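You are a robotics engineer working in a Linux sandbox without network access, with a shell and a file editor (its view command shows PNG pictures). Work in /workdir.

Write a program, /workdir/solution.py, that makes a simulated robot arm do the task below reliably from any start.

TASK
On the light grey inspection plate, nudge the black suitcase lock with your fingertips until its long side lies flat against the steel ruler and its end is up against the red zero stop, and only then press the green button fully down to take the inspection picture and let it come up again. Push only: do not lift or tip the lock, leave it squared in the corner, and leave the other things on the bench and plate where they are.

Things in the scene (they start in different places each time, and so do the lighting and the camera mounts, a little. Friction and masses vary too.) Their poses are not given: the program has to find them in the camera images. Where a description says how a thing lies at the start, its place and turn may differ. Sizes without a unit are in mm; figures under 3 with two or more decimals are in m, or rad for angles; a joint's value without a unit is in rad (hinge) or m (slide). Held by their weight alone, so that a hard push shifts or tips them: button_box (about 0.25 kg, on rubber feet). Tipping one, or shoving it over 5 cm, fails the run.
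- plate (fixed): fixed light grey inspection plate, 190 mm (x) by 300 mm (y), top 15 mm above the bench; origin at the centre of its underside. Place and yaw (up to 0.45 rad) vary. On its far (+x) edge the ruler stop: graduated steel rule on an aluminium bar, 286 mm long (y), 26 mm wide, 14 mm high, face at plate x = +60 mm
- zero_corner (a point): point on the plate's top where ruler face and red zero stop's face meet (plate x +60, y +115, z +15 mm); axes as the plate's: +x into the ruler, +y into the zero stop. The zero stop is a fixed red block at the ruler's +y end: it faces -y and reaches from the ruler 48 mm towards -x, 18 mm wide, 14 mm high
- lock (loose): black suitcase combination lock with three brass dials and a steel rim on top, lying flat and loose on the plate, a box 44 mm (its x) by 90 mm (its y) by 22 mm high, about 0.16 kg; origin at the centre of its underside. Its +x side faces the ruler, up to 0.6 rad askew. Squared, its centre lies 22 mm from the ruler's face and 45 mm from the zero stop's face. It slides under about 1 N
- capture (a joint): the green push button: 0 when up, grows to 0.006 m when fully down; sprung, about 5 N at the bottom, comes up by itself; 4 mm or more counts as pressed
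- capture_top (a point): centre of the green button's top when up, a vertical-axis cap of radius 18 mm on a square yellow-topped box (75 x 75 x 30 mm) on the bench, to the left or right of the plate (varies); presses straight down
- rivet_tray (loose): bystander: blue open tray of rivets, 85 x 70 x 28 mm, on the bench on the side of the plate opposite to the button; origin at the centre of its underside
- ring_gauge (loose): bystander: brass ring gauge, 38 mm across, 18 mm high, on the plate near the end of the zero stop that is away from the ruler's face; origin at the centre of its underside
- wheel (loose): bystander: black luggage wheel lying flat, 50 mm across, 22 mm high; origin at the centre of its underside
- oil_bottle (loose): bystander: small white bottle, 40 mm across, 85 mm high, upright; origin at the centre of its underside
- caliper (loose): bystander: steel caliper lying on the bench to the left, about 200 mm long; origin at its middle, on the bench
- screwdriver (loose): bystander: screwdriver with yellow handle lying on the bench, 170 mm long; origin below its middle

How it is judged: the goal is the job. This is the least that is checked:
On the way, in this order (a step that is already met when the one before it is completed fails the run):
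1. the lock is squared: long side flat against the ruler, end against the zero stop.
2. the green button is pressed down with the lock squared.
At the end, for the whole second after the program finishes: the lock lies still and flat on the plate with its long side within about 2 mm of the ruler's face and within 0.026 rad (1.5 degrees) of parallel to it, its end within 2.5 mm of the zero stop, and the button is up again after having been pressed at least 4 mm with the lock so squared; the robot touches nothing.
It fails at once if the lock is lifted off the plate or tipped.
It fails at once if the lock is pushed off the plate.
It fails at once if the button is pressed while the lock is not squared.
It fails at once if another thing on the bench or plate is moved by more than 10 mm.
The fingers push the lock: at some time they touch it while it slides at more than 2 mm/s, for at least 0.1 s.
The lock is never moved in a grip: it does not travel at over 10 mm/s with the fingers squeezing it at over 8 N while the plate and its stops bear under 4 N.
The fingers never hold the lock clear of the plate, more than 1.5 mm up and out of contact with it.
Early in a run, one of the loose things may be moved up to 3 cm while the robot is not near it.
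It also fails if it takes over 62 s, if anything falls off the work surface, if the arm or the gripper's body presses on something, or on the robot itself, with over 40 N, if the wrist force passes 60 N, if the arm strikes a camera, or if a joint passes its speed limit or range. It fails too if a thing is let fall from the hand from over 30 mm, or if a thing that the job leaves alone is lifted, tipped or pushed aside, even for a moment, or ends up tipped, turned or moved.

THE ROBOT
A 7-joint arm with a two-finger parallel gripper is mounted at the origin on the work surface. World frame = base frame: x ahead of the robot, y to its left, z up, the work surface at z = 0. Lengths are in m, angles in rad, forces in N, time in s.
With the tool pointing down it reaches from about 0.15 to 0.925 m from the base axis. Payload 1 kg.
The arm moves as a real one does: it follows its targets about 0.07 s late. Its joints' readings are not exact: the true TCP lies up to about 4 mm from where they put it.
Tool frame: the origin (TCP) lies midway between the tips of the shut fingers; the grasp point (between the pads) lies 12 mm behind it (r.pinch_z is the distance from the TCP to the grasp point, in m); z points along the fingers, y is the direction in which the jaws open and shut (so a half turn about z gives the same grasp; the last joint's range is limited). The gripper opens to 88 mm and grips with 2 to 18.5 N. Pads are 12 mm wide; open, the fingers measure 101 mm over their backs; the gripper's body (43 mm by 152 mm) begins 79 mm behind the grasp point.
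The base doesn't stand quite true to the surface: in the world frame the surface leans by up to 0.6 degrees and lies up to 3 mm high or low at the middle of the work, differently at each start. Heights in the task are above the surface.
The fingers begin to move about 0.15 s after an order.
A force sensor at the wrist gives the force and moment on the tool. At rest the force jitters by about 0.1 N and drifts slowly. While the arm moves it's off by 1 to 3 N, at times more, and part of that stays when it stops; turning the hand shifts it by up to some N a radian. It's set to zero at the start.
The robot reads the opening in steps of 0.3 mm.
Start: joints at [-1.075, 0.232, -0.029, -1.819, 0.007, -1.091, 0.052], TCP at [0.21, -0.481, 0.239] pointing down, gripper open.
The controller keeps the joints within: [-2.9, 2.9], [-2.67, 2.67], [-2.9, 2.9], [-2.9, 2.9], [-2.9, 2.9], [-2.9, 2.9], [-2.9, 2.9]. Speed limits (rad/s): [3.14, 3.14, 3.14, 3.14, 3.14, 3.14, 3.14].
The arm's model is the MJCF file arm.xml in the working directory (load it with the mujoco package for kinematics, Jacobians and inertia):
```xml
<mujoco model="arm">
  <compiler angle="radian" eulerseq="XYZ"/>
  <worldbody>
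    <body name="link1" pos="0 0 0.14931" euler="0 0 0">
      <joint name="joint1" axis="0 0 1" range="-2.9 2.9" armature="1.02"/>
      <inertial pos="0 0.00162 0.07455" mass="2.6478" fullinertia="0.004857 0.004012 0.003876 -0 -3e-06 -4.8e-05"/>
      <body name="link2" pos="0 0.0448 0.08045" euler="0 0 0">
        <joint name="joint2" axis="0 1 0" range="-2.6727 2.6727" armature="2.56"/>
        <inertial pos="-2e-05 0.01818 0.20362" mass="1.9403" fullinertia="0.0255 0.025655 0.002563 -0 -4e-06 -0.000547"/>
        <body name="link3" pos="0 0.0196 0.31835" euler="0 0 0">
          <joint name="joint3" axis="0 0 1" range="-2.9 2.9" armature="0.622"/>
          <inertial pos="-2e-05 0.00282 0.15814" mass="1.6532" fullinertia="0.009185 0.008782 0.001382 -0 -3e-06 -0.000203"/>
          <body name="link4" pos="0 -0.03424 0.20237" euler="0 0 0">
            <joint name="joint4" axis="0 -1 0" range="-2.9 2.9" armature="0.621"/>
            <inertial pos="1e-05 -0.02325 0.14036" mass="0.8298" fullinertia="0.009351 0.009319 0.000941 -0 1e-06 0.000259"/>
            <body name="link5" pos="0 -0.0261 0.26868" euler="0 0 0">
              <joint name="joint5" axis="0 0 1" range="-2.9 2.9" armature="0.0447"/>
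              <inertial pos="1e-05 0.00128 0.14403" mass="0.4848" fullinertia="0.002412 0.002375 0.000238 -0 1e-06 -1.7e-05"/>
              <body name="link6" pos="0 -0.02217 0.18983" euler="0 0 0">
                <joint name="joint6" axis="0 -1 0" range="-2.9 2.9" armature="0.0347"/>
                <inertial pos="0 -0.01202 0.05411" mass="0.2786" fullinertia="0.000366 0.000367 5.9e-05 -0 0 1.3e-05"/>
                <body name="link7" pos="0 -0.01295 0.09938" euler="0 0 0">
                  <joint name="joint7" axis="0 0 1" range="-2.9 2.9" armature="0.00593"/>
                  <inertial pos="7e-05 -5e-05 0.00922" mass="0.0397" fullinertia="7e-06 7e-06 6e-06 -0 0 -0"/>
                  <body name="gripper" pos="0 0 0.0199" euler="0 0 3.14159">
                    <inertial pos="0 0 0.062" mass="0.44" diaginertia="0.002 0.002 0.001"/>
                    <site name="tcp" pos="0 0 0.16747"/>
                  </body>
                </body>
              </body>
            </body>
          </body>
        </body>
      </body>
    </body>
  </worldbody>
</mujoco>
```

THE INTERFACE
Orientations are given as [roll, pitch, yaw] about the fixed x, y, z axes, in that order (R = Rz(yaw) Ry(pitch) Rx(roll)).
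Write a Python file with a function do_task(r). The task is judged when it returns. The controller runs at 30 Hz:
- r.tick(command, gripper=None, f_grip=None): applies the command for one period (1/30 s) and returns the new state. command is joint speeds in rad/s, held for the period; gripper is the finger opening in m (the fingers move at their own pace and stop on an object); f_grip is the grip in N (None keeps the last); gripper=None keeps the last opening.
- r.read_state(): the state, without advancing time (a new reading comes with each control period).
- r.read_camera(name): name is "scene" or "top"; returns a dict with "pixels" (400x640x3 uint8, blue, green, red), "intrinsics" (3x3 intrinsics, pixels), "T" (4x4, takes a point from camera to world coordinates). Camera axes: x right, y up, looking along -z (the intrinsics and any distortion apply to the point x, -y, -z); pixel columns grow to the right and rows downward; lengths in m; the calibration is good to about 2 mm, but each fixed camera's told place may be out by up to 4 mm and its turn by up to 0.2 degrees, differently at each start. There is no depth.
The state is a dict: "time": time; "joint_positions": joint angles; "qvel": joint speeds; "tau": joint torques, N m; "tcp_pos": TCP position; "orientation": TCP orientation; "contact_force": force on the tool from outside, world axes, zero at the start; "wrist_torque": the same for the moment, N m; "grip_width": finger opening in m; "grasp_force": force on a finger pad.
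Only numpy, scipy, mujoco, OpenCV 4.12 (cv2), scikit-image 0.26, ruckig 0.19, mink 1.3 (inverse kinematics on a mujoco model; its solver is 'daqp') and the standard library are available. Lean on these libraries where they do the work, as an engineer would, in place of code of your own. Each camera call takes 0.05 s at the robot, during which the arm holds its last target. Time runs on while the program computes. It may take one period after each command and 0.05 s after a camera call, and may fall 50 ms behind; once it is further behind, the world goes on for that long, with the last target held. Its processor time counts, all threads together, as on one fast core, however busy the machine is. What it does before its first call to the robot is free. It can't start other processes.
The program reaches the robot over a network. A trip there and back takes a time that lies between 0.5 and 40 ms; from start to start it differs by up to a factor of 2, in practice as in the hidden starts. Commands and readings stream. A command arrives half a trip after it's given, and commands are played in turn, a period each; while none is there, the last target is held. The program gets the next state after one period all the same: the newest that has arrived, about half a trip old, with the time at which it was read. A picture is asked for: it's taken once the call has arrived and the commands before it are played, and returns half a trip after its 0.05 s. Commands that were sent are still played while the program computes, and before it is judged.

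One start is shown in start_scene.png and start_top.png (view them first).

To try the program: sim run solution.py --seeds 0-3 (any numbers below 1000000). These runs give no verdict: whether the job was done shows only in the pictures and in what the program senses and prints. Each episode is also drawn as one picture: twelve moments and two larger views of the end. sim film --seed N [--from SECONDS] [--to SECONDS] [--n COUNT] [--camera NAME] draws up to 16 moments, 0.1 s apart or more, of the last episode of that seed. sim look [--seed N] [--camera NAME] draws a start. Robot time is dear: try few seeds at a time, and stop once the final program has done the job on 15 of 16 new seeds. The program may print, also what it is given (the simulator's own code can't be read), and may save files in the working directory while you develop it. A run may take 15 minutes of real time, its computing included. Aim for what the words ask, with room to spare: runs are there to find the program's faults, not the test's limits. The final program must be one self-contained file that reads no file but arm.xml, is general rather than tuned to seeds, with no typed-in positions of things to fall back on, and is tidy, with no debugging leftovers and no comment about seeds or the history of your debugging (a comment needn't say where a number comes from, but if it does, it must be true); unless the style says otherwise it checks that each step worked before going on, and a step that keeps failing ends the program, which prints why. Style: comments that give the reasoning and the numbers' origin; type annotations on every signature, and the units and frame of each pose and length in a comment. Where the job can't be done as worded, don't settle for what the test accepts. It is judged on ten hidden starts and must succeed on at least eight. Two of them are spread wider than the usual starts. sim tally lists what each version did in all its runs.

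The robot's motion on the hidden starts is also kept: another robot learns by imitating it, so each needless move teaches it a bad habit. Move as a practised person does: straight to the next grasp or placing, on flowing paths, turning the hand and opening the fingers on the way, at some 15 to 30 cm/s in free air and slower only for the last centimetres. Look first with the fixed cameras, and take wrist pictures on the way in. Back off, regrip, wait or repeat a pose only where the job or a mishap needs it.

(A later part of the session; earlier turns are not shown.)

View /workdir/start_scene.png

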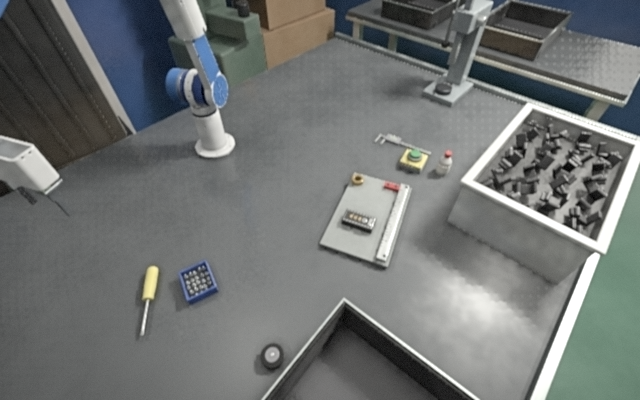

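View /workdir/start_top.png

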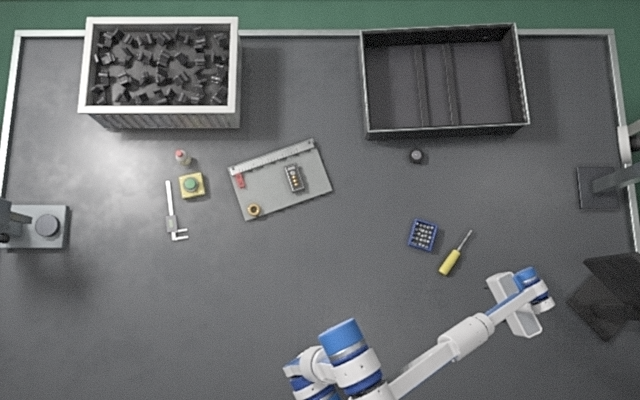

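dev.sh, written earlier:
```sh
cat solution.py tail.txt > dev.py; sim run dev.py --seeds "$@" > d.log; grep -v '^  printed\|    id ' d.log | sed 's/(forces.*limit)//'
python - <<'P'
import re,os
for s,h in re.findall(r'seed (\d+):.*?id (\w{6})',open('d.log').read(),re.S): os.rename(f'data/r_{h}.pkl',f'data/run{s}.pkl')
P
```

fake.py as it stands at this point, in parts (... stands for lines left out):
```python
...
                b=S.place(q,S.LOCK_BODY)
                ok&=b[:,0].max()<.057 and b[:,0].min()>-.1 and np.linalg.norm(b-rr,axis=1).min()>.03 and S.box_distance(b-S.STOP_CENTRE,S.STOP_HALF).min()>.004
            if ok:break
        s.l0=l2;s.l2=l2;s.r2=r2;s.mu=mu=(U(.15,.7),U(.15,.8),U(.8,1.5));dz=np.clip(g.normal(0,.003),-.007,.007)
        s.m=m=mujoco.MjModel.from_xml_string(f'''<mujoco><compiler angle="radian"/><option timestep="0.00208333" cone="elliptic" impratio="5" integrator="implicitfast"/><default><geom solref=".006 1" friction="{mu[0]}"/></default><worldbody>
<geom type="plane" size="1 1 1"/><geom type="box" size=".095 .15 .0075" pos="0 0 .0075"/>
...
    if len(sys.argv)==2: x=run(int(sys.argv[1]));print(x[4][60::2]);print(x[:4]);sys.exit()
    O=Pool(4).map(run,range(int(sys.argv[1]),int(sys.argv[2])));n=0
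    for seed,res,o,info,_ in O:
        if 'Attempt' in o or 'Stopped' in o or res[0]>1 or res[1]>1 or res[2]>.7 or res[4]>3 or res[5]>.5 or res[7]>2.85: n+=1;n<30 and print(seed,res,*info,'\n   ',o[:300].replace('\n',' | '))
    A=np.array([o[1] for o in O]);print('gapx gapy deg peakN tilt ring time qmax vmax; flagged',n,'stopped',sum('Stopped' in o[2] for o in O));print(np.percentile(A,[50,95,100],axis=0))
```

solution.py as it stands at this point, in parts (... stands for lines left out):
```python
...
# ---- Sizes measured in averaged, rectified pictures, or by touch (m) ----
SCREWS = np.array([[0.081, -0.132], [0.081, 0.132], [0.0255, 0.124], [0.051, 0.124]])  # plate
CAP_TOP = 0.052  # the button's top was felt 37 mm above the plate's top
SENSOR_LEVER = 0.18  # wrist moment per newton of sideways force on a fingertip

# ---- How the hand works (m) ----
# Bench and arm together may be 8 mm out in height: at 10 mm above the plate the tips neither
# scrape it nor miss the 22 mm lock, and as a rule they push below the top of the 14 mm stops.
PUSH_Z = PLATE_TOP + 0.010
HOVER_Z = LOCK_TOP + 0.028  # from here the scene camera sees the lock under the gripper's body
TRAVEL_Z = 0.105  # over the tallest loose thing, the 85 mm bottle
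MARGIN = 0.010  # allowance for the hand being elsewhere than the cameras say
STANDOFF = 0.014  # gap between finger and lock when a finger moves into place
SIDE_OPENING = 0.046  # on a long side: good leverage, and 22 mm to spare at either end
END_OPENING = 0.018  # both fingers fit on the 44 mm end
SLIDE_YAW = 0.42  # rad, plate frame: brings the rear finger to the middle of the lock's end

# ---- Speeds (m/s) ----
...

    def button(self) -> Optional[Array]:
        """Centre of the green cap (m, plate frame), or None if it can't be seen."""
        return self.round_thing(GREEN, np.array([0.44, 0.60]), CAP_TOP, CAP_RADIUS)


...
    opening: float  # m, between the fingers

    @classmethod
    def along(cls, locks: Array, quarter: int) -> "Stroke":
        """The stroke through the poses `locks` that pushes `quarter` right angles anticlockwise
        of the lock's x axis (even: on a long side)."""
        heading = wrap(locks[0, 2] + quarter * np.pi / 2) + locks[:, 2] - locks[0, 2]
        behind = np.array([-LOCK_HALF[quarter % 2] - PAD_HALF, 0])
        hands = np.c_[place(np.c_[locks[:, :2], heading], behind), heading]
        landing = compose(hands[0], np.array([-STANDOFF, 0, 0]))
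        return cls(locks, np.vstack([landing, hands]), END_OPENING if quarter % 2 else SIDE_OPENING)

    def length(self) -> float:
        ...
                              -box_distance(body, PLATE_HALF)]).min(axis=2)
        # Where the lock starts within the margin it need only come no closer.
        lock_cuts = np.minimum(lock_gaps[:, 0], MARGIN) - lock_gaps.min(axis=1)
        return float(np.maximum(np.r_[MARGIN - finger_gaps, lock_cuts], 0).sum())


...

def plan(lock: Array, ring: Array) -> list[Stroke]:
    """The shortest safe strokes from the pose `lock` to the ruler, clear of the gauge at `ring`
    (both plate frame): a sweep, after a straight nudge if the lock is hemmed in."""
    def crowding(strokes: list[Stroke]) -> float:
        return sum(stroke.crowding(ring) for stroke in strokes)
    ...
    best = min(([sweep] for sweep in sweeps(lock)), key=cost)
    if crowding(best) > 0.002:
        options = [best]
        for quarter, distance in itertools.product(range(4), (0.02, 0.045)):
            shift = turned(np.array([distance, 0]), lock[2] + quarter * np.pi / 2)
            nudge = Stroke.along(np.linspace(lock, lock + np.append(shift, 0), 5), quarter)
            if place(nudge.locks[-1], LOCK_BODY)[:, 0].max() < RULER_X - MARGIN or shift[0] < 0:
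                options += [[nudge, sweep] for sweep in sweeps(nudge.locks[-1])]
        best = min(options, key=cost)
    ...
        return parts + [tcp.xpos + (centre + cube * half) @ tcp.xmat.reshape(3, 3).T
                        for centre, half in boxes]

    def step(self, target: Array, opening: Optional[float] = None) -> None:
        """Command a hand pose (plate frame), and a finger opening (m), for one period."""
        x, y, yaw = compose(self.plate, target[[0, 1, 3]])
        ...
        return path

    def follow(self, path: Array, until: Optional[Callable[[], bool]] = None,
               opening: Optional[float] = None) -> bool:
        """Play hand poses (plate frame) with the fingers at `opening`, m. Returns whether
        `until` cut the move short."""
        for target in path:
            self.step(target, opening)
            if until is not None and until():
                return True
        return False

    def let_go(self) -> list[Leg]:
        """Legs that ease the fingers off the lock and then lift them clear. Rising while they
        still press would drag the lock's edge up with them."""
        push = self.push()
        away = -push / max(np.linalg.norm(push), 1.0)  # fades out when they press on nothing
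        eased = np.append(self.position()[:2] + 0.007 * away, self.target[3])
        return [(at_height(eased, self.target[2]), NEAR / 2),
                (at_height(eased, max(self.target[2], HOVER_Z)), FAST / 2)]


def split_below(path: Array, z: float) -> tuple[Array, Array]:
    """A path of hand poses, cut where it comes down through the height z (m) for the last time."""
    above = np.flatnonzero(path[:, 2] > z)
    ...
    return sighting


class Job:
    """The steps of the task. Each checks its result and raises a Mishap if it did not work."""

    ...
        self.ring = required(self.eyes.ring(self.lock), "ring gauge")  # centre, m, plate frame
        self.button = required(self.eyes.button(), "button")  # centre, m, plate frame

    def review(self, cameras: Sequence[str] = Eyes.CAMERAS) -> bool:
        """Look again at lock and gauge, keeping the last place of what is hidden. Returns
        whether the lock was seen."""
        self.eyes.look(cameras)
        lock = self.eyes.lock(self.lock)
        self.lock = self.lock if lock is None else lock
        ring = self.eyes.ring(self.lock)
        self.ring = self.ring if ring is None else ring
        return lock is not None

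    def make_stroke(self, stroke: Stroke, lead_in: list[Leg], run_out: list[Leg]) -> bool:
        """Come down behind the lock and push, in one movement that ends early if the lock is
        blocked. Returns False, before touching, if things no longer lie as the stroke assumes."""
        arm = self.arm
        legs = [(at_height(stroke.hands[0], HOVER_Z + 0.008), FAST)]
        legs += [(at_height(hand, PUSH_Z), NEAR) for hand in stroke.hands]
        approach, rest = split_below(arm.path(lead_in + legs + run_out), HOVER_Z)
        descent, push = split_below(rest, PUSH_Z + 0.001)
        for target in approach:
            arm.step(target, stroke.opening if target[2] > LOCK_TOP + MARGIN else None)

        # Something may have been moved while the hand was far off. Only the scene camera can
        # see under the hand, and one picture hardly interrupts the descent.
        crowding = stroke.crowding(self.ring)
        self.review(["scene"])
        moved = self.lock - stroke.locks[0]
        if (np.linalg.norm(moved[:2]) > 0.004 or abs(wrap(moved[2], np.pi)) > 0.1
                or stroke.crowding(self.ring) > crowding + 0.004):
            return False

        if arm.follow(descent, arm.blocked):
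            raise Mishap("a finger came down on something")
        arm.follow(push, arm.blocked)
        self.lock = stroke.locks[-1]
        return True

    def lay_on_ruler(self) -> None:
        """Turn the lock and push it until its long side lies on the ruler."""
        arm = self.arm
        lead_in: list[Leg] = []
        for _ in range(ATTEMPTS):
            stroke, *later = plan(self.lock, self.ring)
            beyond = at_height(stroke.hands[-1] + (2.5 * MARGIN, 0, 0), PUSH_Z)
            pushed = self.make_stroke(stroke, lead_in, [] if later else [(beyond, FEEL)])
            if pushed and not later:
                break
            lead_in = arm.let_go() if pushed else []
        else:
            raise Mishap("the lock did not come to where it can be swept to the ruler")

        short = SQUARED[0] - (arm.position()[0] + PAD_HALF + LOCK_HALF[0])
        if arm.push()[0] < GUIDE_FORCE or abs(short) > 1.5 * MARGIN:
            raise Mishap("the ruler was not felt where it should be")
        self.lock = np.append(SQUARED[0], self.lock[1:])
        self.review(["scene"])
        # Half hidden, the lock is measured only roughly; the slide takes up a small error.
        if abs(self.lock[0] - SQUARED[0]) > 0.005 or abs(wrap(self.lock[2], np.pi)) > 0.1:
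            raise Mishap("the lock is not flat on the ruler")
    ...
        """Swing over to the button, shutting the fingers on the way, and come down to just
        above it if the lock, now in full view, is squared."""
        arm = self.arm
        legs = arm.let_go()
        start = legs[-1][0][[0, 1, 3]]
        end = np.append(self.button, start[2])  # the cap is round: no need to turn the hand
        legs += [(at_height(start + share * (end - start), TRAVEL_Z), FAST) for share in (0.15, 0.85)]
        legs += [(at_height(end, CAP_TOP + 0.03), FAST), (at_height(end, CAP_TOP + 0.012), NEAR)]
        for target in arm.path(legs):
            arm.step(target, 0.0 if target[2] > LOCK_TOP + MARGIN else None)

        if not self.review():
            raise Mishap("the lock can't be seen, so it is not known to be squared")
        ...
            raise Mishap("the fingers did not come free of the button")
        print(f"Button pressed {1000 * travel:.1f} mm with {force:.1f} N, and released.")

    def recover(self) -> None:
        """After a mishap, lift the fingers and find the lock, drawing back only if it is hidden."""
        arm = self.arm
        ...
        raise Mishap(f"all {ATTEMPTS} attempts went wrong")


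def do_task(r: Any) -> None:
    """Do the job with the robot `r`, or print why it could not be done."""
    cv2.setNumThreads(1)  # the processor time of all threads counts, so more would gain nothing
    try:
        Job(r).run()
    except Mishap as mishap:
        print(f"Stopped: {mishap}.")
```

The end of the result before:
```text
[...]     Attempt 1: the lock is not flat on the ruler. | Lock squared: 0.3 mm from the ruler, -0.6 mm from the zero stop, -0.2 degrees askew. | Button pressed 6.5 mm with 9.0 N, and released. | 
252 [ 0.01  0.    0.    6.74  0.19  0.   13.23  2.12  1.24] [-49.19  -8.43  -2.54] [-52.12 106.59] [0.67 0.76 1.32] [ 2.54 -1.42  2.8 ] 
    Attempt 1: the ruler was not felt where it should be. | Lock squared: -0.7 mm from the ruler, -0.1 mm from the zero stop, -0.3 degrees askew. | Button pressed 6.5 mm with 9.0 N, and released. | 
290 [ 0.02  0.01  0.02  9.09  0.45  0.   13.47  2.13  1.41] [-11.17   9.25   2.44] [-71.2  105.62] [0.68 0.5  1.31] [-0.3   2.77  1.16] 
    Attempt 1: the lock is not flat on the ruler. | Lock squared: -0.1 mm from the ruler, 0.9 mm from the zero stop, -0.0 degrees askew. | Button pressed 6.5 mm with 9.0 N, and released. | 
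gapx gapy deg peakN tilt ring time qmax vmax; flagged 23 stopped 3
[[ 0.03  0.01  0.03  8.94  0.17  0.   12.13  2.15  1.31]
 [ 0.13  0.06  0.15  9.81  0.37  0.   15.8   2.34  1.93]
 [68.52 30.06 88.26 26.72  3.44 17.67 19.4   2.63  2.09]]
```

```bash
cd /workdir; python - <<'E'
s=open('solution.py').read()
def rep(a,b):
    global s
    assert a in s,a
    s=s.replace(a,b)
def cut(a,b,new):
    global s
    i=s.index(a);j=s.index(b,i);s=s[:i]+new+s[j:]
rep("END_OPENING = 0.018  # both fingers fit on the 44 mm end\n","")
rep('''    def along(cls, locks: Array, quarter: int) -> "Stroke":
        """The stroke through the poses `locks` that pushes `quarter` right angles anticlockwise
        of the lock's x axis (even: on a long side)."""''','''    def along(cls, locks: Array, quarter: int, opening: float = SIDE_OPENING) -> "Stroke":
        """The stroke through the poses `locks` (plate frame) that pushes `quarter` right angles
        anticlockwise of the lock's x axis (even: on a long side), fingers `opening` m apart."""''')
rep("END_OPENING if quarter % 2 else SIDE_OPENING","opening")
rep('''        return float(np.maximum(np.r_[MARGIN - finger_gaps, lock_cuts], 0).sum())''','''        # The gauge counts double: bumping a fixed stop can be put right, moving the gauge can't.
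        return float((np.maximum([MARGIN - finger_gaps, lock_cuts], 0) @ (2, 1, 1)).sum())''')
rep("a sweep, after a straight nudge if the lock is hemmed in.","a sweep, after a nudge with shut fingers if the lock is hemmed in.")
rep("(0.02, 0.045)","(0.015, 0.03, 0.045)")
rep("np.append(shift, 0), 5), quarter)","np.append(shift, 0), 5), quarter, 0.0)")
rep("< RULER_X - MARGIN or shift[0] < 0:","< RULER_X:")
cut("    def let_go","def split_below",'''    def let_go(self) -> list[Leg]:
        """Legs that ease the fingers back off the lock and then lift them clear. Rising while
        they still press would drag the lock's edge up with them."""
        eased = compose(np.append(self.position()[:2], self.target[3]), np.array([-MARGIN, 0, 0]))
        return [(at_height(eased, PUSH_Z), NEAR / 1.5), (at_height(eased, HOVER_Z), FAST / 2)]


''')
rep('''        """Play hand poses (plate frame) with the fingers at `opening`, m. Returns whether
        `until` cut the move short."""
        for target in path:
            self.step(target, opening)
            if until is not None and until():
                return True
        return False
''','''        """Play hand poses (plate frame), stopping early once `until` holds. The fingers go to
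        `opening`, m, as soon as they are above the lock."""
        for target in path:
            self.step(target, opening if target[2] > LOCK_TOP + MARGIN else None)
            if until is not None and until():
                return
''')
rep("opening: Optional[float] = None) -> bool:","opening: Optional[float] = None) -> None:")
rep("np.array([0.44, 0.60]), CAP_TOP, CAP_RADIUS)","np.array([0.44, 0.60]), CAP_MIDDLE, CAP_RADIUS)")
rep("SENSOR_LEVER =","CAP_MIDDLE = CAP_TOP - 0.004  # the middle of its green, since the cameras see its side too\nSENSOR_LEVER =")
cut("    def review","        short = ",'''    def review(self, cameras: Sequence[str] = Eyes.CAMERAS) -> bool:
        """Look again at lock and gauge, keeping the last place of what is hidden. Returns
        whether the lock was seen."""
        self.eyes.look(cameras)
        lock = self.eyes.lock(self.lock)
        self.lock = self.lock if lock is None else lock
        self.ring = updated(self.ring, self.eyes.ring(self.lock))
        return lock is not None

    def stroke_path(self, strokes: list[Stroke], lead_in: list[Leg]) -> Array:
        """Hand poses (plate frame) that come down behind the lock and make the first of the
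        strokes, all in one movement. The last stroke of a plan feels on for the ruler."""
        hands = strokes[0].hands
        legs = [(at_height(hands[0], HOVER_Z), FAST)]
        legs += [(at_height(hand, PUSH_Z), NEAR) for hand in hands]
        if len(strokes) == 1:
            legs += [(at_height(hands[-1] + (2.5 * MARGIN, 0, 0), PUSH_Z), FEEL)]
        return self.arm.path(lead_in + legs)

    def make_stroke(self, lead_in: list[Leg]) -> bool:
        """Plan and make the next stroke. Returns whether it was the sweep to the ruler."""
        arm = self.arm

        def landed() -> bool:
            return arm.touch() > BLOCKED_FORCE and arm.position()[2] > PUSH_Z + 0.004

        strokes = plan(self.lock, self.ring)
        approach, rest = split_below(self.stroke_path(strokes, lead_in), HOVER_Z - 0.005)
        arm.follow(approach, opening=strokes[0].opening)

        # Something may have been moved while the hand was far off. Only the scene camera can
        # see under the hand, and one picture hardly interrupts the descent.
        crowding = strokes[0].crowding(self.ring)
        self.review(["scene"])
        moved = self.lock - strokes[0].locks[0]
        if (np.linalg.norm(moved[:2]) > 0.004 or abs(wrap(moved[2], np.pi)) > 0.1
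                or strokes[0].crowding(self.ring) > crowding):
            strokes = plan(self.lock, self.ring)
            rest = self.stroke_path(strokes, [])

        arm.follow(rest, lambda: landed() or arm.blocked(), strokes[0].opening)
        if landed():
            raise Mishap("a finger came down on something")
        self.lock = strokes[0].locks[-1]
        return len(strokes) == 1

    def lay_on_ruler(self) -> None:
        """Turn the lock and push it until its long side lies on the ruler."""
        arm = self.arm
        for nudges in range(ATTEMPTS):
            if self.make_stroke(arm.let_go() if nudges else []):
                break
        else:
            raise Mishap("the lock did not come to where it can be swept to the ruler")

''')
rep('''        legs = arm.let_go()
''','''        self.button = updated(self.button, self.eyes.button())  # its box is not fixed down
        legs = arm.let_go()
''')
rep('''        for target in arm.path(legs):
            arm.step(target, 0.0 if target[2] > LOCK_TOP + MARGIN else None)
''','''        arm.follow(arm.path(legs), opening=0.0)
''')
cut("    def recover","def do_task",'''    def square_lock(self) -> None:
        """Bring the lock into the corner, ending with the hand poised over the button."""
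        self.lay_on_ruler()
        self.slide_to_stop()
        self.go_to_button()

    def find_lock_again(self) -> None:
        """After a mishap, lift the fingers and find the lock, drawing back only if it is hidden."""
        arm = self.arm
        pushing = arm.position()[2] < PUSH_Z + 0.004
        straight_up = [(at_height(arm.target[[0, 1, 3]], TRAVEL_Z), FAST / 2)]
        arm.follow(arm.path(arm.let_go() if pushing else straight_up))
        if not self.review():
            arm.follow(arm.path([(arm.target + (-0.08, 0, 0.05, 0), FAST)]))
            if not self.review():
                raise Mishap("the lock is no longer to be seen")

    def find_button_again(self) -> None:
        """After a poor press, look for the cap and poise the hand over it once more."""
        self.eyes.look()
        self.button = updated(self.button, self.eyes.button())
        above = np.append(self.button, self.arm.target[3])
        self.arm.follow(self.arm.path([(at_height(above, POISED_Z), NEAR)]))


def persist(step: Callable[[], None], recover: Callable[[], None]) -> None:
    """Do a step; while it goes wrong, recover and do it again, up to ATTEMPTS times in all."""
    for _ in range(ATTEMPTS - 1):
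        try:
            return step()
        except Mishap as mishap:
            print(f"Trying again: {mishap}.")
            recover()
    return step()


''')
rep("        Job(r).run()\n","""        job = Job(r)
        persist(job.square_lock, job.find_lock_again)
        persist(job.press_button, job.find_button_again)
""")
rep("CAP_TOP + 0.012), NEAR","POISED_Z), NEAR")
rep("TRAVEL_Z = 0.105","POISED_Z = CAP_TOP + 0.012  # just clear of the button, whatever the error in height\nTRAVEL_Z = 0.105")
rep("HOVER_Z = LOCK_TOP + 0.028","HOVER_Z = LOCK_TOP + 0.033")
rep('''class Job:''','''def updated(known: Array, sighting: Optional[Array]) -> Array:
    """A thing's centre (m, plate frame): the new sighting if it shows that the thing has moved
    by more than the cameras disagree, otherwise what was known from a clearer view."""
    moved = sighting is not None and np.linalg.norm(sighting - known) > 0.007
    return sighting if moved else known


class Job:''')
open('solution.py','w').write(s)
s=open('fake.py').read()
rep("'Attempt' in o","'Trying' in o");rep("U(.15,.7),U(.15,.8)","U(.15,.6),U(.15,.7)")
open('fake.py','w').write(s)
E
python fake.py 0 500
```

```bash
cd /workdir; bash dev.sh 1,7,10,12,18
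```

```text
0 [ 2.3   1.04  2.79  9.57  0.32  0.   36.8   2.06  1.42] [ 0.65 57.4   1.98] [-56.8  121.88] [0.48 0.25 1.4 ] [ 0.35 -1.77  1.45] 
    Trying again: the lock is not squared: 2.1 mm from the ruler, 1.4 mm from the zero stop, -2.6 degrees askew. | Trying again: the lock is not squared: 2.9 mm from the ruler, 1.5 mm from the zero stop, -2.7 degrees askew. | Trying again: the lock is not squared: 2.4 mm from the ruler, 1.3 mm from the zero
1 [ 2.16  0.96  2.62 26.38  0.1   4.58 17.13  2.25  1.35] [-26.17 -76.14   1.59] [-31.35 105.65] [0.29 0.4  0.89] [-4.3   2.99  1.79] 
    Trying again: the lock is not squared: 2.6 mm from the ruler, 0.3 mm from the zero stop, -2.2 degrees askew. | Trying again: a finger came down on something. | Trying again: a finger came down on something. | Stopped: there is no room to push the lock without disturbing something else. | 
2 [ 2.58  1.12  3.07  8.64  0.32  0.   33.7   2.22  1.24] [-39.66  -9.44   0.39] [-69.36 101.65] [0.34 0.5  1.48] [-8.06  5.94  4.58] 
    Trying again: the lock is not squared: 2.2 mm from the ruler, 0.9 mm from the zero stop, -3.0 degrees askew. | Trying again: the lock is not squared: 2.4 mm from the ruler, 1.6 mm from the zero stop, -3.2 degrees askew. | Trying again: the lock is not squared: 2.2 mm from the ruler, 0.9 mm from the zero
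3 [ 1.92  0.86  2.35  9.54  0.15  0.   35.23  2.22  1.3 ] [-17.47 -64.09  -0.68] [-43.69  91.62] [0.48 0.68 1.  ] [-1.87 -1.49 -0.86] 
    Trying again: the lock is not squared: 2.4 mm from the ruler, 0.5 mm from the zero stop, -2.6 degrees askew. | Trying again: the lock is not squared: 1.2 mm from the ruler, 1.5 mm from the zero stop, -2.5 degrees askew. | Trying again: the lock is not squared: 1.5 mm from the ruler, 0.6 mm from the zero
4 [ 2.42  1.07  2.94 10.16  0.33  0.   36.4   2.03  1.37] [  4.51 -18.64   2.53] [-50.94 105.24] [0.59 0.35 1.48] [ 2.18 -5.42 -0.02] 
    Trying again: the lock is not squared: 2.6 mm from the ruler, 1.2 mm from the zero stop, -2.9 degrees askew. | Trying again: the lock is not squared: 3.0 mm from the ruler, 1.7 mm from the zero stop, -3.4 degrees askew. | Trying again: the lock is not squared: 2.4 mm from the ruler, 1.1 mm from the zero
5 [ 2.36  1.04  2.86  9.91  0.29  0.   33.77  2.09  1.31] [-41.1   11.1    1.11] [-48.07 125.33] [0.55 0.19 1.28] [1.39 3.75 0.44] 
    Trying again: the lock is not squared: 1.5 mm from the ruler, 1.3 mm from the zero stop, -3.0 degrees askew. | Trying again: the lock is not squared: 2.0 mm from the ruler, 0.8 mm from the zero stop, -2.7 degrees askew. | Trying again: the lock is not squared: 2.0 mm from the ruler, 0.4 mm from the zero
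6 [ 2.56  1.14  3.14  9.7   0.34  0.   34.83  2.14  1.34] [-33.74 -32.52   2.2 ] [-50.19 123.56] [0.23 0.42 1.33] [-0.46  3.35  5.41] 
    Trying again: the lock is not squared: 2.1 mm from the ruler, 1.7 mm from the zero stop, -3.0 degrees askew. | Trying again: the lock is not squared: 2.6 mm from the ruler, 0.7 mm from the zero stop, -2.9 degrees askew. | Trying again: the lock is not squared: 2.5 mm from the ruler, 1.4 mm from the zero
7 [ 2.41  1.08  2.93  9.18  0.28  0.   36.9   2.16  1.38] [-33.35 -14.    -1.24] [-74.84 124.64] [0.38 0.45 1.5 ] [-2.94 -1.5  -3.97] 
    Trying again: the lock is not squared: 1.6 mm from the ruler, 1.1 mm from the zero stop, -3.4 degrees askew. | Trying again: the lock is not squared: 2.1 mm from the ruler, 1.0 mm from the zero stop, -2.6 degrees askew. | Trying again: the lock is not squared: 1.7 mm from the ruler, 0.9 mm from the zero
8 [ 2.09  0.92  2.52  9.52  0.19  0.   40.73  2.34  1.78] [-43.2    4.42  -1.63] [-61.86 111.18] [0.52 0.38 0.98] [-1.16 -7.63 -0.76] 
    Trying again: the lock is not squared: 2.5 mm from the ruler, 0.7 mm from the zero stop, -2.6 degrees askew. | Trying again: the lock is not squared: 2.1 mm from the ruler, 1.2 mm from the zero stop, -2.2 degrees askew. | Trying again: the lock is not squared: 2.1 mm from the ruler, 0.6 mm from the zero
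9 [ 2.21  0.98  2.67  9.49  0.22  0.   33.4   2.03  1.25] [-37.29 -25.6   -0.09] [-49.19 127.55] [0.59 0.58 1.02] [ 2.17  3.77 -1.81] 
    Trying again: the lock is not squared: 1.8 mm from the ruler, 1.7 mm from the zero stop, -2.7 degrees askew. | Trying again: the lock is not squared: 3.0 mm from the ruler, 1.2 mm from the zero stop, -2.8 degrees askew. | Trying again: the lock is not squared: 2.4 mm from the ruler, 1.3 mm from the zero
10 [ 1.8   1.65  2.22  9.58  3.42  0.   35.03  2.04  1.39] [-19.43  33.95   2.04] [-54.33 125.25] [0.52 0.66 0.9 ] [ 0.88 -0.82  0.51] 
    Trying again: the lock is not squared: 1.9 mm from the ruler, 1.3 mm from the zero stop, -2.7 degrees askew. | Trying again: the lock is not squared: 2.1 mm from the ruler, 2.2 mm from the zero stop, -2.4 degrees askew. | Trying again: the lock is not squared: 1.1 mm from the ruler, 2.6 mm from the zero
11 [ 2.27  1.02  2.78  9.71  0.23  0.   34.97  2.27  1.48] [-7.43  7.06 -0.82] [-62.92  81.03] [0.21 0.58 1.27] [-1.68 -0.98 -2.11] 
    Trying again: the lock is not squared: 2.7 mm from the ruler, 0.3 mm from the zero stop, -3.0 degrees askew. | Trying again: the lock is not squared: 1.9 mm from the ruler, 1.6 mm from the zero stop, -2.6 degrees askew. | Trying again: the lock is not squared: 1.7 mm from the ruler, 1.0 mm from the zero
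12 [ 1.84  0.81  2.18  8.3   0.21  0.   36.33  2.38  1.74] [-6.4  58.28 -1.52] [-62.49 113.61] [0.57 0.63 0.85] [ 2.39  5.34 -4.82] 
    Trying again: the lock is not squared: 2.0 mm from the ruler, 0.6 mm from the zero stop, -1.9 degrees askew. | Trying again: the lock is not squared: 2.0 mm from the ruler, 1.1 mm from the zero stop, -2.2 degrees askew. | Trying again: the lock is not squared: 1.1 mm from the ruler, 0.4 mm from the zero
13 [ 2.36  1.06  2.91  9.06  0.27  0.   34.03  2.08  1.25] [-39.19 -31.94   0.11] [-72.53 113.15] [0.26 0.58 1.49] [0.23 4.35 1.54] 
    Trying again: the lock is not squared: 2.4 mm from the ruler, 1.2 mm from the zero stop, -2.8 degrees askew. | Trying again: the lock is not squared: 2.1 mm from the ruler, 1.3 mm from the zero stop, -2.3 degrees askew. | Trying again: the lock is not squared: 2.4 mm from the ruler, 0.9 mm from the zero
14 [ 2.02  0.9   2.45  9.45  0.11  0.   38.83  2.05  1.9 ] [-19.52 -22.21   1.55] [-52.13 121.49] [0.33 0.43 0.96] [-9.   -1.17  4.99] 
    Trying again: the lock is not squared: 1.4 mm from the ruler, 0.8 mm from the zero stop, -2.5 degrees askew. | Trying again: the lock is not squared: 1.9 mm from the ruler, 1.2 mm from the zero stop, -2.2 degrees askew. | Trying again: the lock is not squared: 1.6 mm from the ruler, 1.2 mm from the zero
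15 [68.52 13.37 78.68  0.    0.    0.    2.43  1.96  0.31] [-30.52  56.63   1.77] [-53.44 110.36] [0.4  0.67 0.81] [-3.09  1.3  -2.1 ] 
    Trying again: there is no room to push the lock without disturbing something else. | Trying again: there is no room to push the lock without disturbing something else. | Trying again: there is no room to push the lock without disturbing something else. | Stopped: there is no room to push the lock without 
16 [ 2.34  1.04  2.84  9.7   0.33  0.   35.57  2.19  1.96] [-49.92  32.34  -1.98] [-48.76 125.62] [0.22 0.53 1.47] [ 3.4   6.   -1.54] 
    Trying again: the lock is not squared: 2.4 mm from the ruler, 1.2 mm from the zero stop, -3.0 degrees askew. | Trying again: the lock is not squared: 2.7 mm from the ruler, 0.3 mm from the zero stop, -2.8 degrees askew. | Trying again: the lock is not squared: 2.4 mm from the ruler, 1.3 mm from the zero
17 [ 2.51  1.12  3.09  8.79  0.36  0.   36.93  1.96  1.25] [-24.39 -57.65   0.65] [-56.66 122.09] [0.17 0.46 1.23] [-4.16 -6.25  0.07] 
    Trying again: the lock is not squared: 2.3 mm from the ruler, 2.0 mm from the zero stop, -2.9 degrees askew. | Trying again: the lock is not squared: 2.3 mm from the ruler, 1.4 mm from the zero stop, -3.1 degrees askew. | Trying again: the lock is not squared: 2.7 mm from the ruler, 0.8 mm from the zero
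18 [ 2.37  1.05  2.89  9.8   0.23  0.   37.57  2.27  1.9 ] [-29.66 -62.86  -1.17] [-55.67 117.31] [0.56 0.64 1.46] [-3.66  6.65  3.7 ] 
    Trying again: the lock is not squared: 1.7 mm from the ruler, 1.4 mm from the zero stop, -2.2 degrees askew. | Trying again: the lock is not squared: 2.4 mm from the ruler, 1.3 mm from the zero stop, -2.2 degrees askew. | Trying again: the lock is not squared: 2.1 mm from the ruler, 1.3 mm from the zero
19 [ 2.4   1.13  2.81  9.41  1.24  0.   34.83  2.24  1.3 ] [-31.65 -18.13   0.92] [-53.59 118.6 ] [0.17 0.2  1.33] [-2.04  2.22 -5.8 ] 
    Trying again: the lock is not squared: 3.2 mm from the ruler, 0.5 mm from the zero stop, -3.3 degrees askew. | Trying again: the lock is not squared: 2.5 mm from the ruler, 1.0 mm from the zero stop, -3.0 degrees askew. | Trying again: the lock is not squared: 2.2 mm from the ruler, 1.3 mm from the zero
20 [ 2.39  1.07  2.94  9.55  0.35  0.   33.8   2.23  1.44] [-2.37 -7.59  0.88] [-72.03 129.59] [0.17 0.59 1.37] [ 1.05  1.37 -1.96] 
    Trying again: the lock is not squared: 2.2 mm from the ruler, 1.0 mm from the zero stop, -3.1 degrees askew. | Trying again: the lock is not squared: 2.3 mm from the ruler, 0.4 mm from the zero stop, -2.9 degrees askew. | Trying again: the lock is not squared: 3.0 mm from the ruler, 1.6 mm from the zero
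21 [ 2.48  1.1   3.    9.04  0.32  0.   35.83  2.07  1.43] [-6.96 14.64 -1.9 ] [-62.3  103.37] [0.6  0.27 1.4 ] [ 5.57 -0.16 -3.2 ] 
    Trying again: the lock is not squared: 2.5 mm from the ruler, 0.8 mm from the zero stop, -2.8 degrees askew. | Trying again: the lock is not squared: 2.0 mm from the ruler, 1.5 mm from the zero stop, -3.0 degrees askew. | Trying again: the lock is not squared: 2.7 mm from the ruler, 1.2 mm from the zero
22 [ 1.93  0.85  2.29  9.19  0.14  0.   35.1   2.16  1.47] [-32.22 -65.55  -0.82] [-68.51 123.91] [0.33 0.25 0.85] [-2.05  4.78 -6.41] 
    Trying again: the lock is not squared: 1.5 mm from the ruler, 0.5 mm from the zero stop, -2.5 degrees askew. | Trying again: the lock is not squared: 1.9 mm from the ruler, 0.6 mm from the zero stop, -2.1 degrees askew. | Trying again: the lock is not squared: 1.7 mm from the ruler, 0.4 mm from the zero
23 [ 2.38  1.05  2.88  9.22  0.25  0.   37.07  2.14  1.29] [-34.26 -14.76  -0.53] [-68.95 106.54] [0.29 0.36 1.18] [-7.65  1.42 -8.51] 
    Trying again: the lock is not squared: 2.3 mm from the ruler, 1.5 mm from the zero stop, -2.7 degrees askew. | Trying again: the lock is not squared: 2.5 mm from the ruler, 1.0 mm from the zero stop, -2.9 degrees askew. | Trying again: the lock is not squared: 3.0 mm from the ruler, 1.6 mm from the zero
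24 [ 2.28  1.    2.73  9.49  0.23  0.   37.27  2.26  1.96] [-37.55  43.29  -1.11] [-47.55 117.93] [0.23 0.27 0.9 ] [-0.62 -1.12 -0.91] 
    Trying again: the lock is not squared: 3.0 mm from the ruler, 1.0 mm from the zero stop, -3.0 degrees askew. | Trying again: the lock is not squared: 2.4 mm from the ruler, 1.3 mm from the zero stop, -2.5 degrees askew. | Trying again: the lock is not squared: 2.6 mm from the ruler, 0.9 mm from the zero
25 [ 2.1   0.94  2.57  9.67  0.16  0.   39.63  2.33  1.89] [-46.3  -48.39   1.68] [-45.27 123.61] [0.31 0.58 0.9 ] [-7.51  0.06  3.71] 
    Trying again: the lock is not squared: 1.8 mm from the ruler, 0.8 mm from the zero stop, -2.6 degrees askew. | Trying again: the lock is not squared: 2.3 mm from the ruler, 0.9 mm from the zero stop, -2.9 degrees askew. | Trying again: the lock is not squared: 1.7 mm from the ruler, 0.7 mm from the zero
26 [ 2.53  1.5   2.95  8.88  3.82  0.   33.27  2.17  1.29] [-51.82 -69.42   0.04] [-55.97 105.08] [0.24 0.29 1.19] [ 5.16  4.39 -1.72] 
    Trying again: the lock is not squared: 2.4 mm from the ruler, 2.0 mm from the zero stop, -2.3 degrees askew. | Trying again: the lock is not squared: 3.6 mm from the ruler, 1.1 mm from the zero stop, -3.2 degrees askew. | Trying again: the lock is not squared: 2.0 mm from the ruler, 1.7 mm from the zero
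27 [ 2.11  0.94  2.55  8.83  0.25  0.   27.53  2.14  1.36] [-10.38  53.93  -0.61] [-74.7  105.97] [0.29 0.35 1.33] [-3.57  2.86 -0.67] 
    Trying again: there is no room to push the lock without disturbing something else. | Trying again: the lock is not squared: 2.1 mm from the ruler, 1.3 mm from the zero stop, -2.4 degrees askew. | Trying again: the lock is not squared: 2.0 mm from the ruler, 0.7 mm from the zero stop, -2.9 degrees askew.
28 [ 2.53  1.48  3.05  8.89  1.56  0.   35.17  2.15  1.37] [-26.97  29.92  -1.07] [-48.72 128.53] [0.52 0.19 1.47] [-1.73  0.96  3.71] 
    Trying again: the lock is not squared: 2.5 mm from the ruler, 1.7 mm from the zero stop, -3.2 degrees askew. | Trying again: the lock is not squared: 1.8 mm from the ruler, 1.2 mm from the zero stop, -2.9 degrees askew. | Trying again: the lock is not squared: 2.1 mm from the ruler, 1.5 mm from the zero
gapx gapy deg peakN tilt ring time qmax vmax; flagged 500 stopped 500
[[ 2.27  1.04  2.74  9.41  0.29  0.   35.07  2.15  1.32]
 [ 2.53  1.42  3.06  9.89  1.74  0.   38.37  2.36  1.94]
 [74.15 20.9  78.68 26.38  9.12 10.93 41.17  2.74  2.09]]
```

```text
seed 1: ran (34.87 s, 0.16 s of it while the program computed)
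  peaks : {'wrist_N': 11.34, 'joint_speed': 0.42}
      t=2.98 True [ -33.6  -37.4 5177.9] -> [ -33.7  -36.8 5163.4] [0. 0.]
      t=5.44 True [  38.   -80.  6283.2] -> [  37.9  -80.4 6293.4] [0. 0.]
      t=11.11 True [  38.    70.  6293.4] -> [  34.8   68.4 6205. ] [0. 0.]
    Trying again: the lock is not squared: 3.2 mm from the ruler, 1.6 mm from the zero stop, -4.5 degrees askew.
      t=11.93 True [  34.8   68.4 6205. ] -> [  34.8   68.4 6209.3] [0. 0.]
      t=13.11 True [  34.8   68.4 6209.3] -> [  35.3   68.9 6206.7] [0. 0.]
      t=14.51 True [  38.    66.6 6283.2] -> [  37.9   68.9 6307.5] [0. 0.]
      t=18.53 True [  38.    70.  6307.5] -> [  34.3   68.3 6194.3] [0. 0.]
    Trying again: the lock is not squared: 3.7 mm from the ruler, 1.7 mm from the zero stop, -5.1 degrees askew.
      t=19.35 True [  34.3   68.3 6194.3] -> [  34.3   68.3 6198.8] [0. 0.]
      t=20.53 True [  34.3   68.3 6198.8] -> [  34.9   68.6 6195.6] [0. 0.]
      t=21.93 True [  38.    66.3 6283.2] -> [  38.    68.4 6315.8] [0. 0.]
      t=25.95 True [  38.    70.  6315.8] -> [  34.3   68.3 6195.9] [0. 0.]
    Trying again: the lock is not squared: 3.7 mm from the ruler, 1.7 mm from the zero stop, -5.0 degrees askew.
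      t=26.77 True [  34.3   68.3 6195.9] -> [  34.3   68.3 6196.5] [0. 0.]
      t=27.95 True [  34.3   68.3 6196.5] -> [  34.9   68.7 6195.1] [0. 0.]
      t=29.34 True [  38.    66.2 6283.2] -> [  38.1   68.3 6306.5] [0. 0.]
      t=33.37 True [  38.    70.  6306.5] -> [  34.3   68.3 6196.7] [0. 0.]
    Stopped: the lock is not squared: 3.7 mm from the ruler, 1.7 mm from the zero stop, -5.0 degrees askew.
seed 7: ran (35.77 s, 0.16 s of it while the program computed)
  peaks : {'wrist_N': 12.71, 'joint_speed': 0.45}
      t=3.34 True [ -17.5   24.8 4677.6] -> [ -19.    25.3 4684.9] [0. 0.]
      t=6.23 True [  38.   -36.6 6283.2] -> [  37.5  -30.5 6243.5] [0. 0.]
      t=11.22 True [  38.    70.  6243.5] -> [  37.2   70.  6230.8] [0. 0.]
    Trying again: the lock is not squared: 0.8 mm from the ruler, -0.0 mm from the zero stop, -3.0 degrees askew.
      t=12.02 True [  37.2   70.  6230.8] -> [  37.2   70.  6227.3] [0. 0.]
      t=13.26 True [  37.2   70.  6227.3] -> [  36.4   70.8 6223. ] [0. 0.]
      t=14.78 True [  38.    68.7 6283.2] -> [  38.8   71.4 6233.5] [0. 0.]
      t=18.93 True [  38.    70.  6233.5] -> [  35.7   69.4 6195.5] [0. 0.]
    Trying again: the lock is not squared: 2.3 mm from the ruler, 0.6 mm from the zero stop, -5.0 degrees askew.
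      t=19.73 True [  35.7   69.4 6195.5] -> [  35.7   69.5 6191.3] [0. 0.]
      t=20.97 True [  35.7   69.5 6191.3] -> [  35.2   70.4 6192.3] [0. 0.]
      t=22.48 True [  38.    67.3 6283.2] -> [  38.8   71.6 6223.8] [0. 0.]
      t=26.60 True [  38.    70.  6223.8] -> [  35.6   69.6 6195.8] [0. 0.]
    Trying again: the lock is not squared: 2.4 mm from the ruler, 0.4 mm from the zero stop, -5.0 degrees askew.
      t=27.41 True [  35.6   69.6 6195.8] -> [  35.6   69.6 6195.8] [0. 0.]
      t=28.64 True [  35.6   69.6 6195.8] -> [  35.1   70.4 6185. ] [0. 0.]
      t=30.16 True [  38.    67.5 6283.2] -> [  38.8   71.6 6216. ] [0. 0.]
      t=34.28 True [  38.   70. 6216.] -> [  35.8   69.5 6203. ] [0. 0.]
    Stopped: the lock is not squared: 2.2 mm from the ruler, 0.5 mm from the zero stop, -4.6 degrees askew.
seed 10: ran (35.61 s, 0.16 s of it while the program computed)
  peaks : {'wrist_N': 11.72, 'joint_speed': 0.42}
      t=2.37 True [ -26.4  -52.8 1632.5] -> [ -27.6  -53.4 1653.5] [0. 0.]
      t=5.52 True [38.  38.8  0. ] -> [37.4 37.9 24. ] [0. 0.]
      t=10.16 True [38. 70. 24.] -> [ 35.1  68.5 -60.6] [0. 0.]
    Trying again: the lock is not squared: 2.9 mm from the ruler, 1.5 mm from the zero stop, -3.5 degrees askew.
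      t=10.95 True [ 35.1  68.5 -60.6] -> [ 35.1  68.5 -62.2] [0. 0.]
      t=12.38 True [ 35.1  68.5 -62.2] -> [ 34.   68.6 -75.1] [0. 0.]
      t=13.97 True [38.  67.1  0. ] -> [37.5 70.1  6.3] [0. 0.]
      t=18.15 True [38.  70.   6.3] -> [ 34.7  68.3 -83.6] [0. 0.]
    Trying again: the lock is not squared: 3.3 mm from the ruler, 1.7 mm from the zero stop, -4.8 degrees askew.
      t=18.94 True [ 34.7  68.3 -83.6] -> [ 34.7  68.3 -83.1] [0. 0.]
      t=20.37 True [ 34.7  68.3 -83.1] -> [ 33.5  68.5 -81.1] [0. 0.]
      t=21.95 True [38.  66.4 -0. ] -> [37.4 70.1  4.9] [0. 0.]
      t=26.13 True [38.  70.   4.9] -> [ 34.6  68.4 -91.9] [0. 0.]
    Trying again: the lock is not squared: 3.4 mm from the ruler, 1.6 mm from the zero stop, -5.3 degrees askew.
      t=26.93 True [ 34.6  68.4 -91.9] -> [ 34.6  68.4 -83.7] [0. 0.]
      t=28.36 True [ 34.6  68.4 -83.7] -> [ 33.6  68.5 -77.2] [0. 0.]
      t=29.94 True [38.  66.4 -0. ] -> [37.6 70.1 10. ] [0. 0.]
      t=34.12 True [38. 70. 10.] -> [ 34.5  68.4 -86.8] [0. 0.]
    Stopped: the lock is not squared: 3.5 mm from the ruler, 1.6 mm from the zero stop, -5.0 degrees askew.
seed 12: ran (37.03 s, 0.15 s of it while the program computed)
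  peaks : {'wrist_N': 11.86, 'joint_speed': 0.42}
      t=3.12 True [ -12.8   43.9 2601.1] -> [ -12.7   44.  2582.1] [0. 0.]
      t=4.97 True [  38.    30.  3141.6] -> [  38.2   30.6 3124. ] [0. 0.]
      t=9.79 True [  38.   70. 3124.] -> [  37.8   68.8 3114.1] [0. 0.]
    Trying again: the lock is not squared: 0.2 mm from the ruler, 1.2 mm from the zero stop, -1.6 degrees askew.
      t=10.58 True [  37.8   68.8 3114.1] -> [  37.8   68.8 3108.2] [0. 0.]
      t=12.51 True [  37.8   68.8 3108.2] -> [  37.9   68.6 3105.9] [0. 0.]
      t=13.89 True [  38.    68.1 3141.6] -> [  39.5   69.2 3140.1] [0. 0.]
      t=18.37 True [  38.    70.  3140.1] -> [  37.5   68.7 3100.3] [0. 0.]
    Trying again: the lock is not squared: 0.5 mm from the ruler, 1.3 mm from the zero stop, -2.4 degrees askew.
      t=19.16 True [  37.5   68.7 3100.3] -> [  37.5   68.7 3100.3] [0. 0.]
      t=21.08 True [  37.5   68.7 3100.3] -> [  37.6   68.2 3095.4] [0. 0.]
      t=22.47 True [  38.    67.8 3141.6] -> [  39.5   69.3 3140.5] [0. 0.]
      t=26.94 True [  38.    70.  3140.5] -> [  37.5   68.7 3095. ] [0. 0.]
    Trying again: the lock is not squared: 0.5 mm from the ruler, 1.3 mm from the zero stop, -2.7 degrees askew.
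      t=27.74 True [  37.5   68.7 3095. ] -> [  37.4   68.7 3093.2] [0. 0.]
      t=29.68 True [  37.4   68.7 3093.2] -> [  37.5   68.3 3090.9] [0. 0.]
      t=31.06 True [  38.    67.6 3141.6] -> [  39.4   69.2 3144.3] [0. 0.]
      t=35.54 True [  38.    70.  3144.3] -> [  37.4   68.7 3096.3] [0. 0.]
    Stopped: the lock is not squared: 0.6 mm from the ruler, 1.3 mm from the zero stop, -2.6 degrees askew.
seed 18: ran (33.5 s, 0.14 s of it while the program computed)
  peaks : {'wrist_N': 9.83, 'joint_speed': 0.45}
      t=2.55 True [ -33.7   13.4 4943. ] -> [ -34.7   13.3 4970.1] [0. 0.]
      t=5.10 True [  38.   -42.5 6283.2] -> [  37.4  -40.6 6298.9] [0. 0.]
      t=10.18 True [  38.    70.  6298.9] -> [  36.1   68.5 6253.4] [0. 0.]
    Trying again: the lock is not squared: 1.9 mm from the ruler, 1.5 mm from the zero stop, -1.7 degrees askew.
      t=10.97 True [  36.1   68.5 6253.4] -> [  36.1   68.5 6253.8] [0. 0.]
      t=12.20 True [  36.1   68.5 6253.8] -> [  35.1   68.3 6207.4] [0. 0.]
      t=13.55 True [  38.    67.8 6283.2] -> [  37.5   69.1 6283.7] [0. 0.]
      t=17.47 True [  38.    70.  6283.7] -> [  35.9   68.5 6246.8] [0. 0.]
    Trying again: the lock is not squared: 2.1 mm from the ruler, 1.5 mm from the zero stop, -2.1 degrees askew.
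      t=18.26 True [  35.9   68.5 6246.8] -> [  36.    68.5 6251.6] [0. 0.]
      t=19.48 True [  36.    68.5 6251.6] -> [  35.2   68.4 6217.6] [0. 0.]
      t=20.83 True [  38.    67.8 6283.2] -> [  37.4   69.1 6281.2] [0. 0.]
      t=24.75 True [  38.    70.  6281.2] -> [  35.9   68.5 6246.5] [0. 0.]
    Trying again: the lock is not squared: 2.1 mm from the ruler, 1.5 mm from the zero stop, -2.1 degrees askew.
      t=25.54 True [  35.9   68.5 6246.5] -> [  36.1   68.5 6252.2] [0. 0.]
      t=26.77 True [  36.1   68.5 6252.2] -> [  35.2   68.2 6213.8] [0. 0.]
      t=28.12 True [  38.    67.8 6283.2] -> [  37.4   69.1 6285.6] [0. 0.]
      t=32.03 True [  38.    70.  6285.6] -> [  35.9   68.5 6245.4] [0. 0.]
    Stopped: the lock is not squared: 2.1 mm from the ruler, 1.5 mm from the zero stop, -2.2 degrees askew.
seed 1 drawn, picture: /workdir/pics/film_28_1.png
seed 7 drawn, picture: /workdir/pics/film_28_7.png
seed 10 drawn, picture: /workdir/pics/film_28_10.png
seed 12 drawn, picture: /workdir/pics/film_28_12.png
seed 18 drawn, picture: /workdir/pics/film_28_18.png
5 run
```

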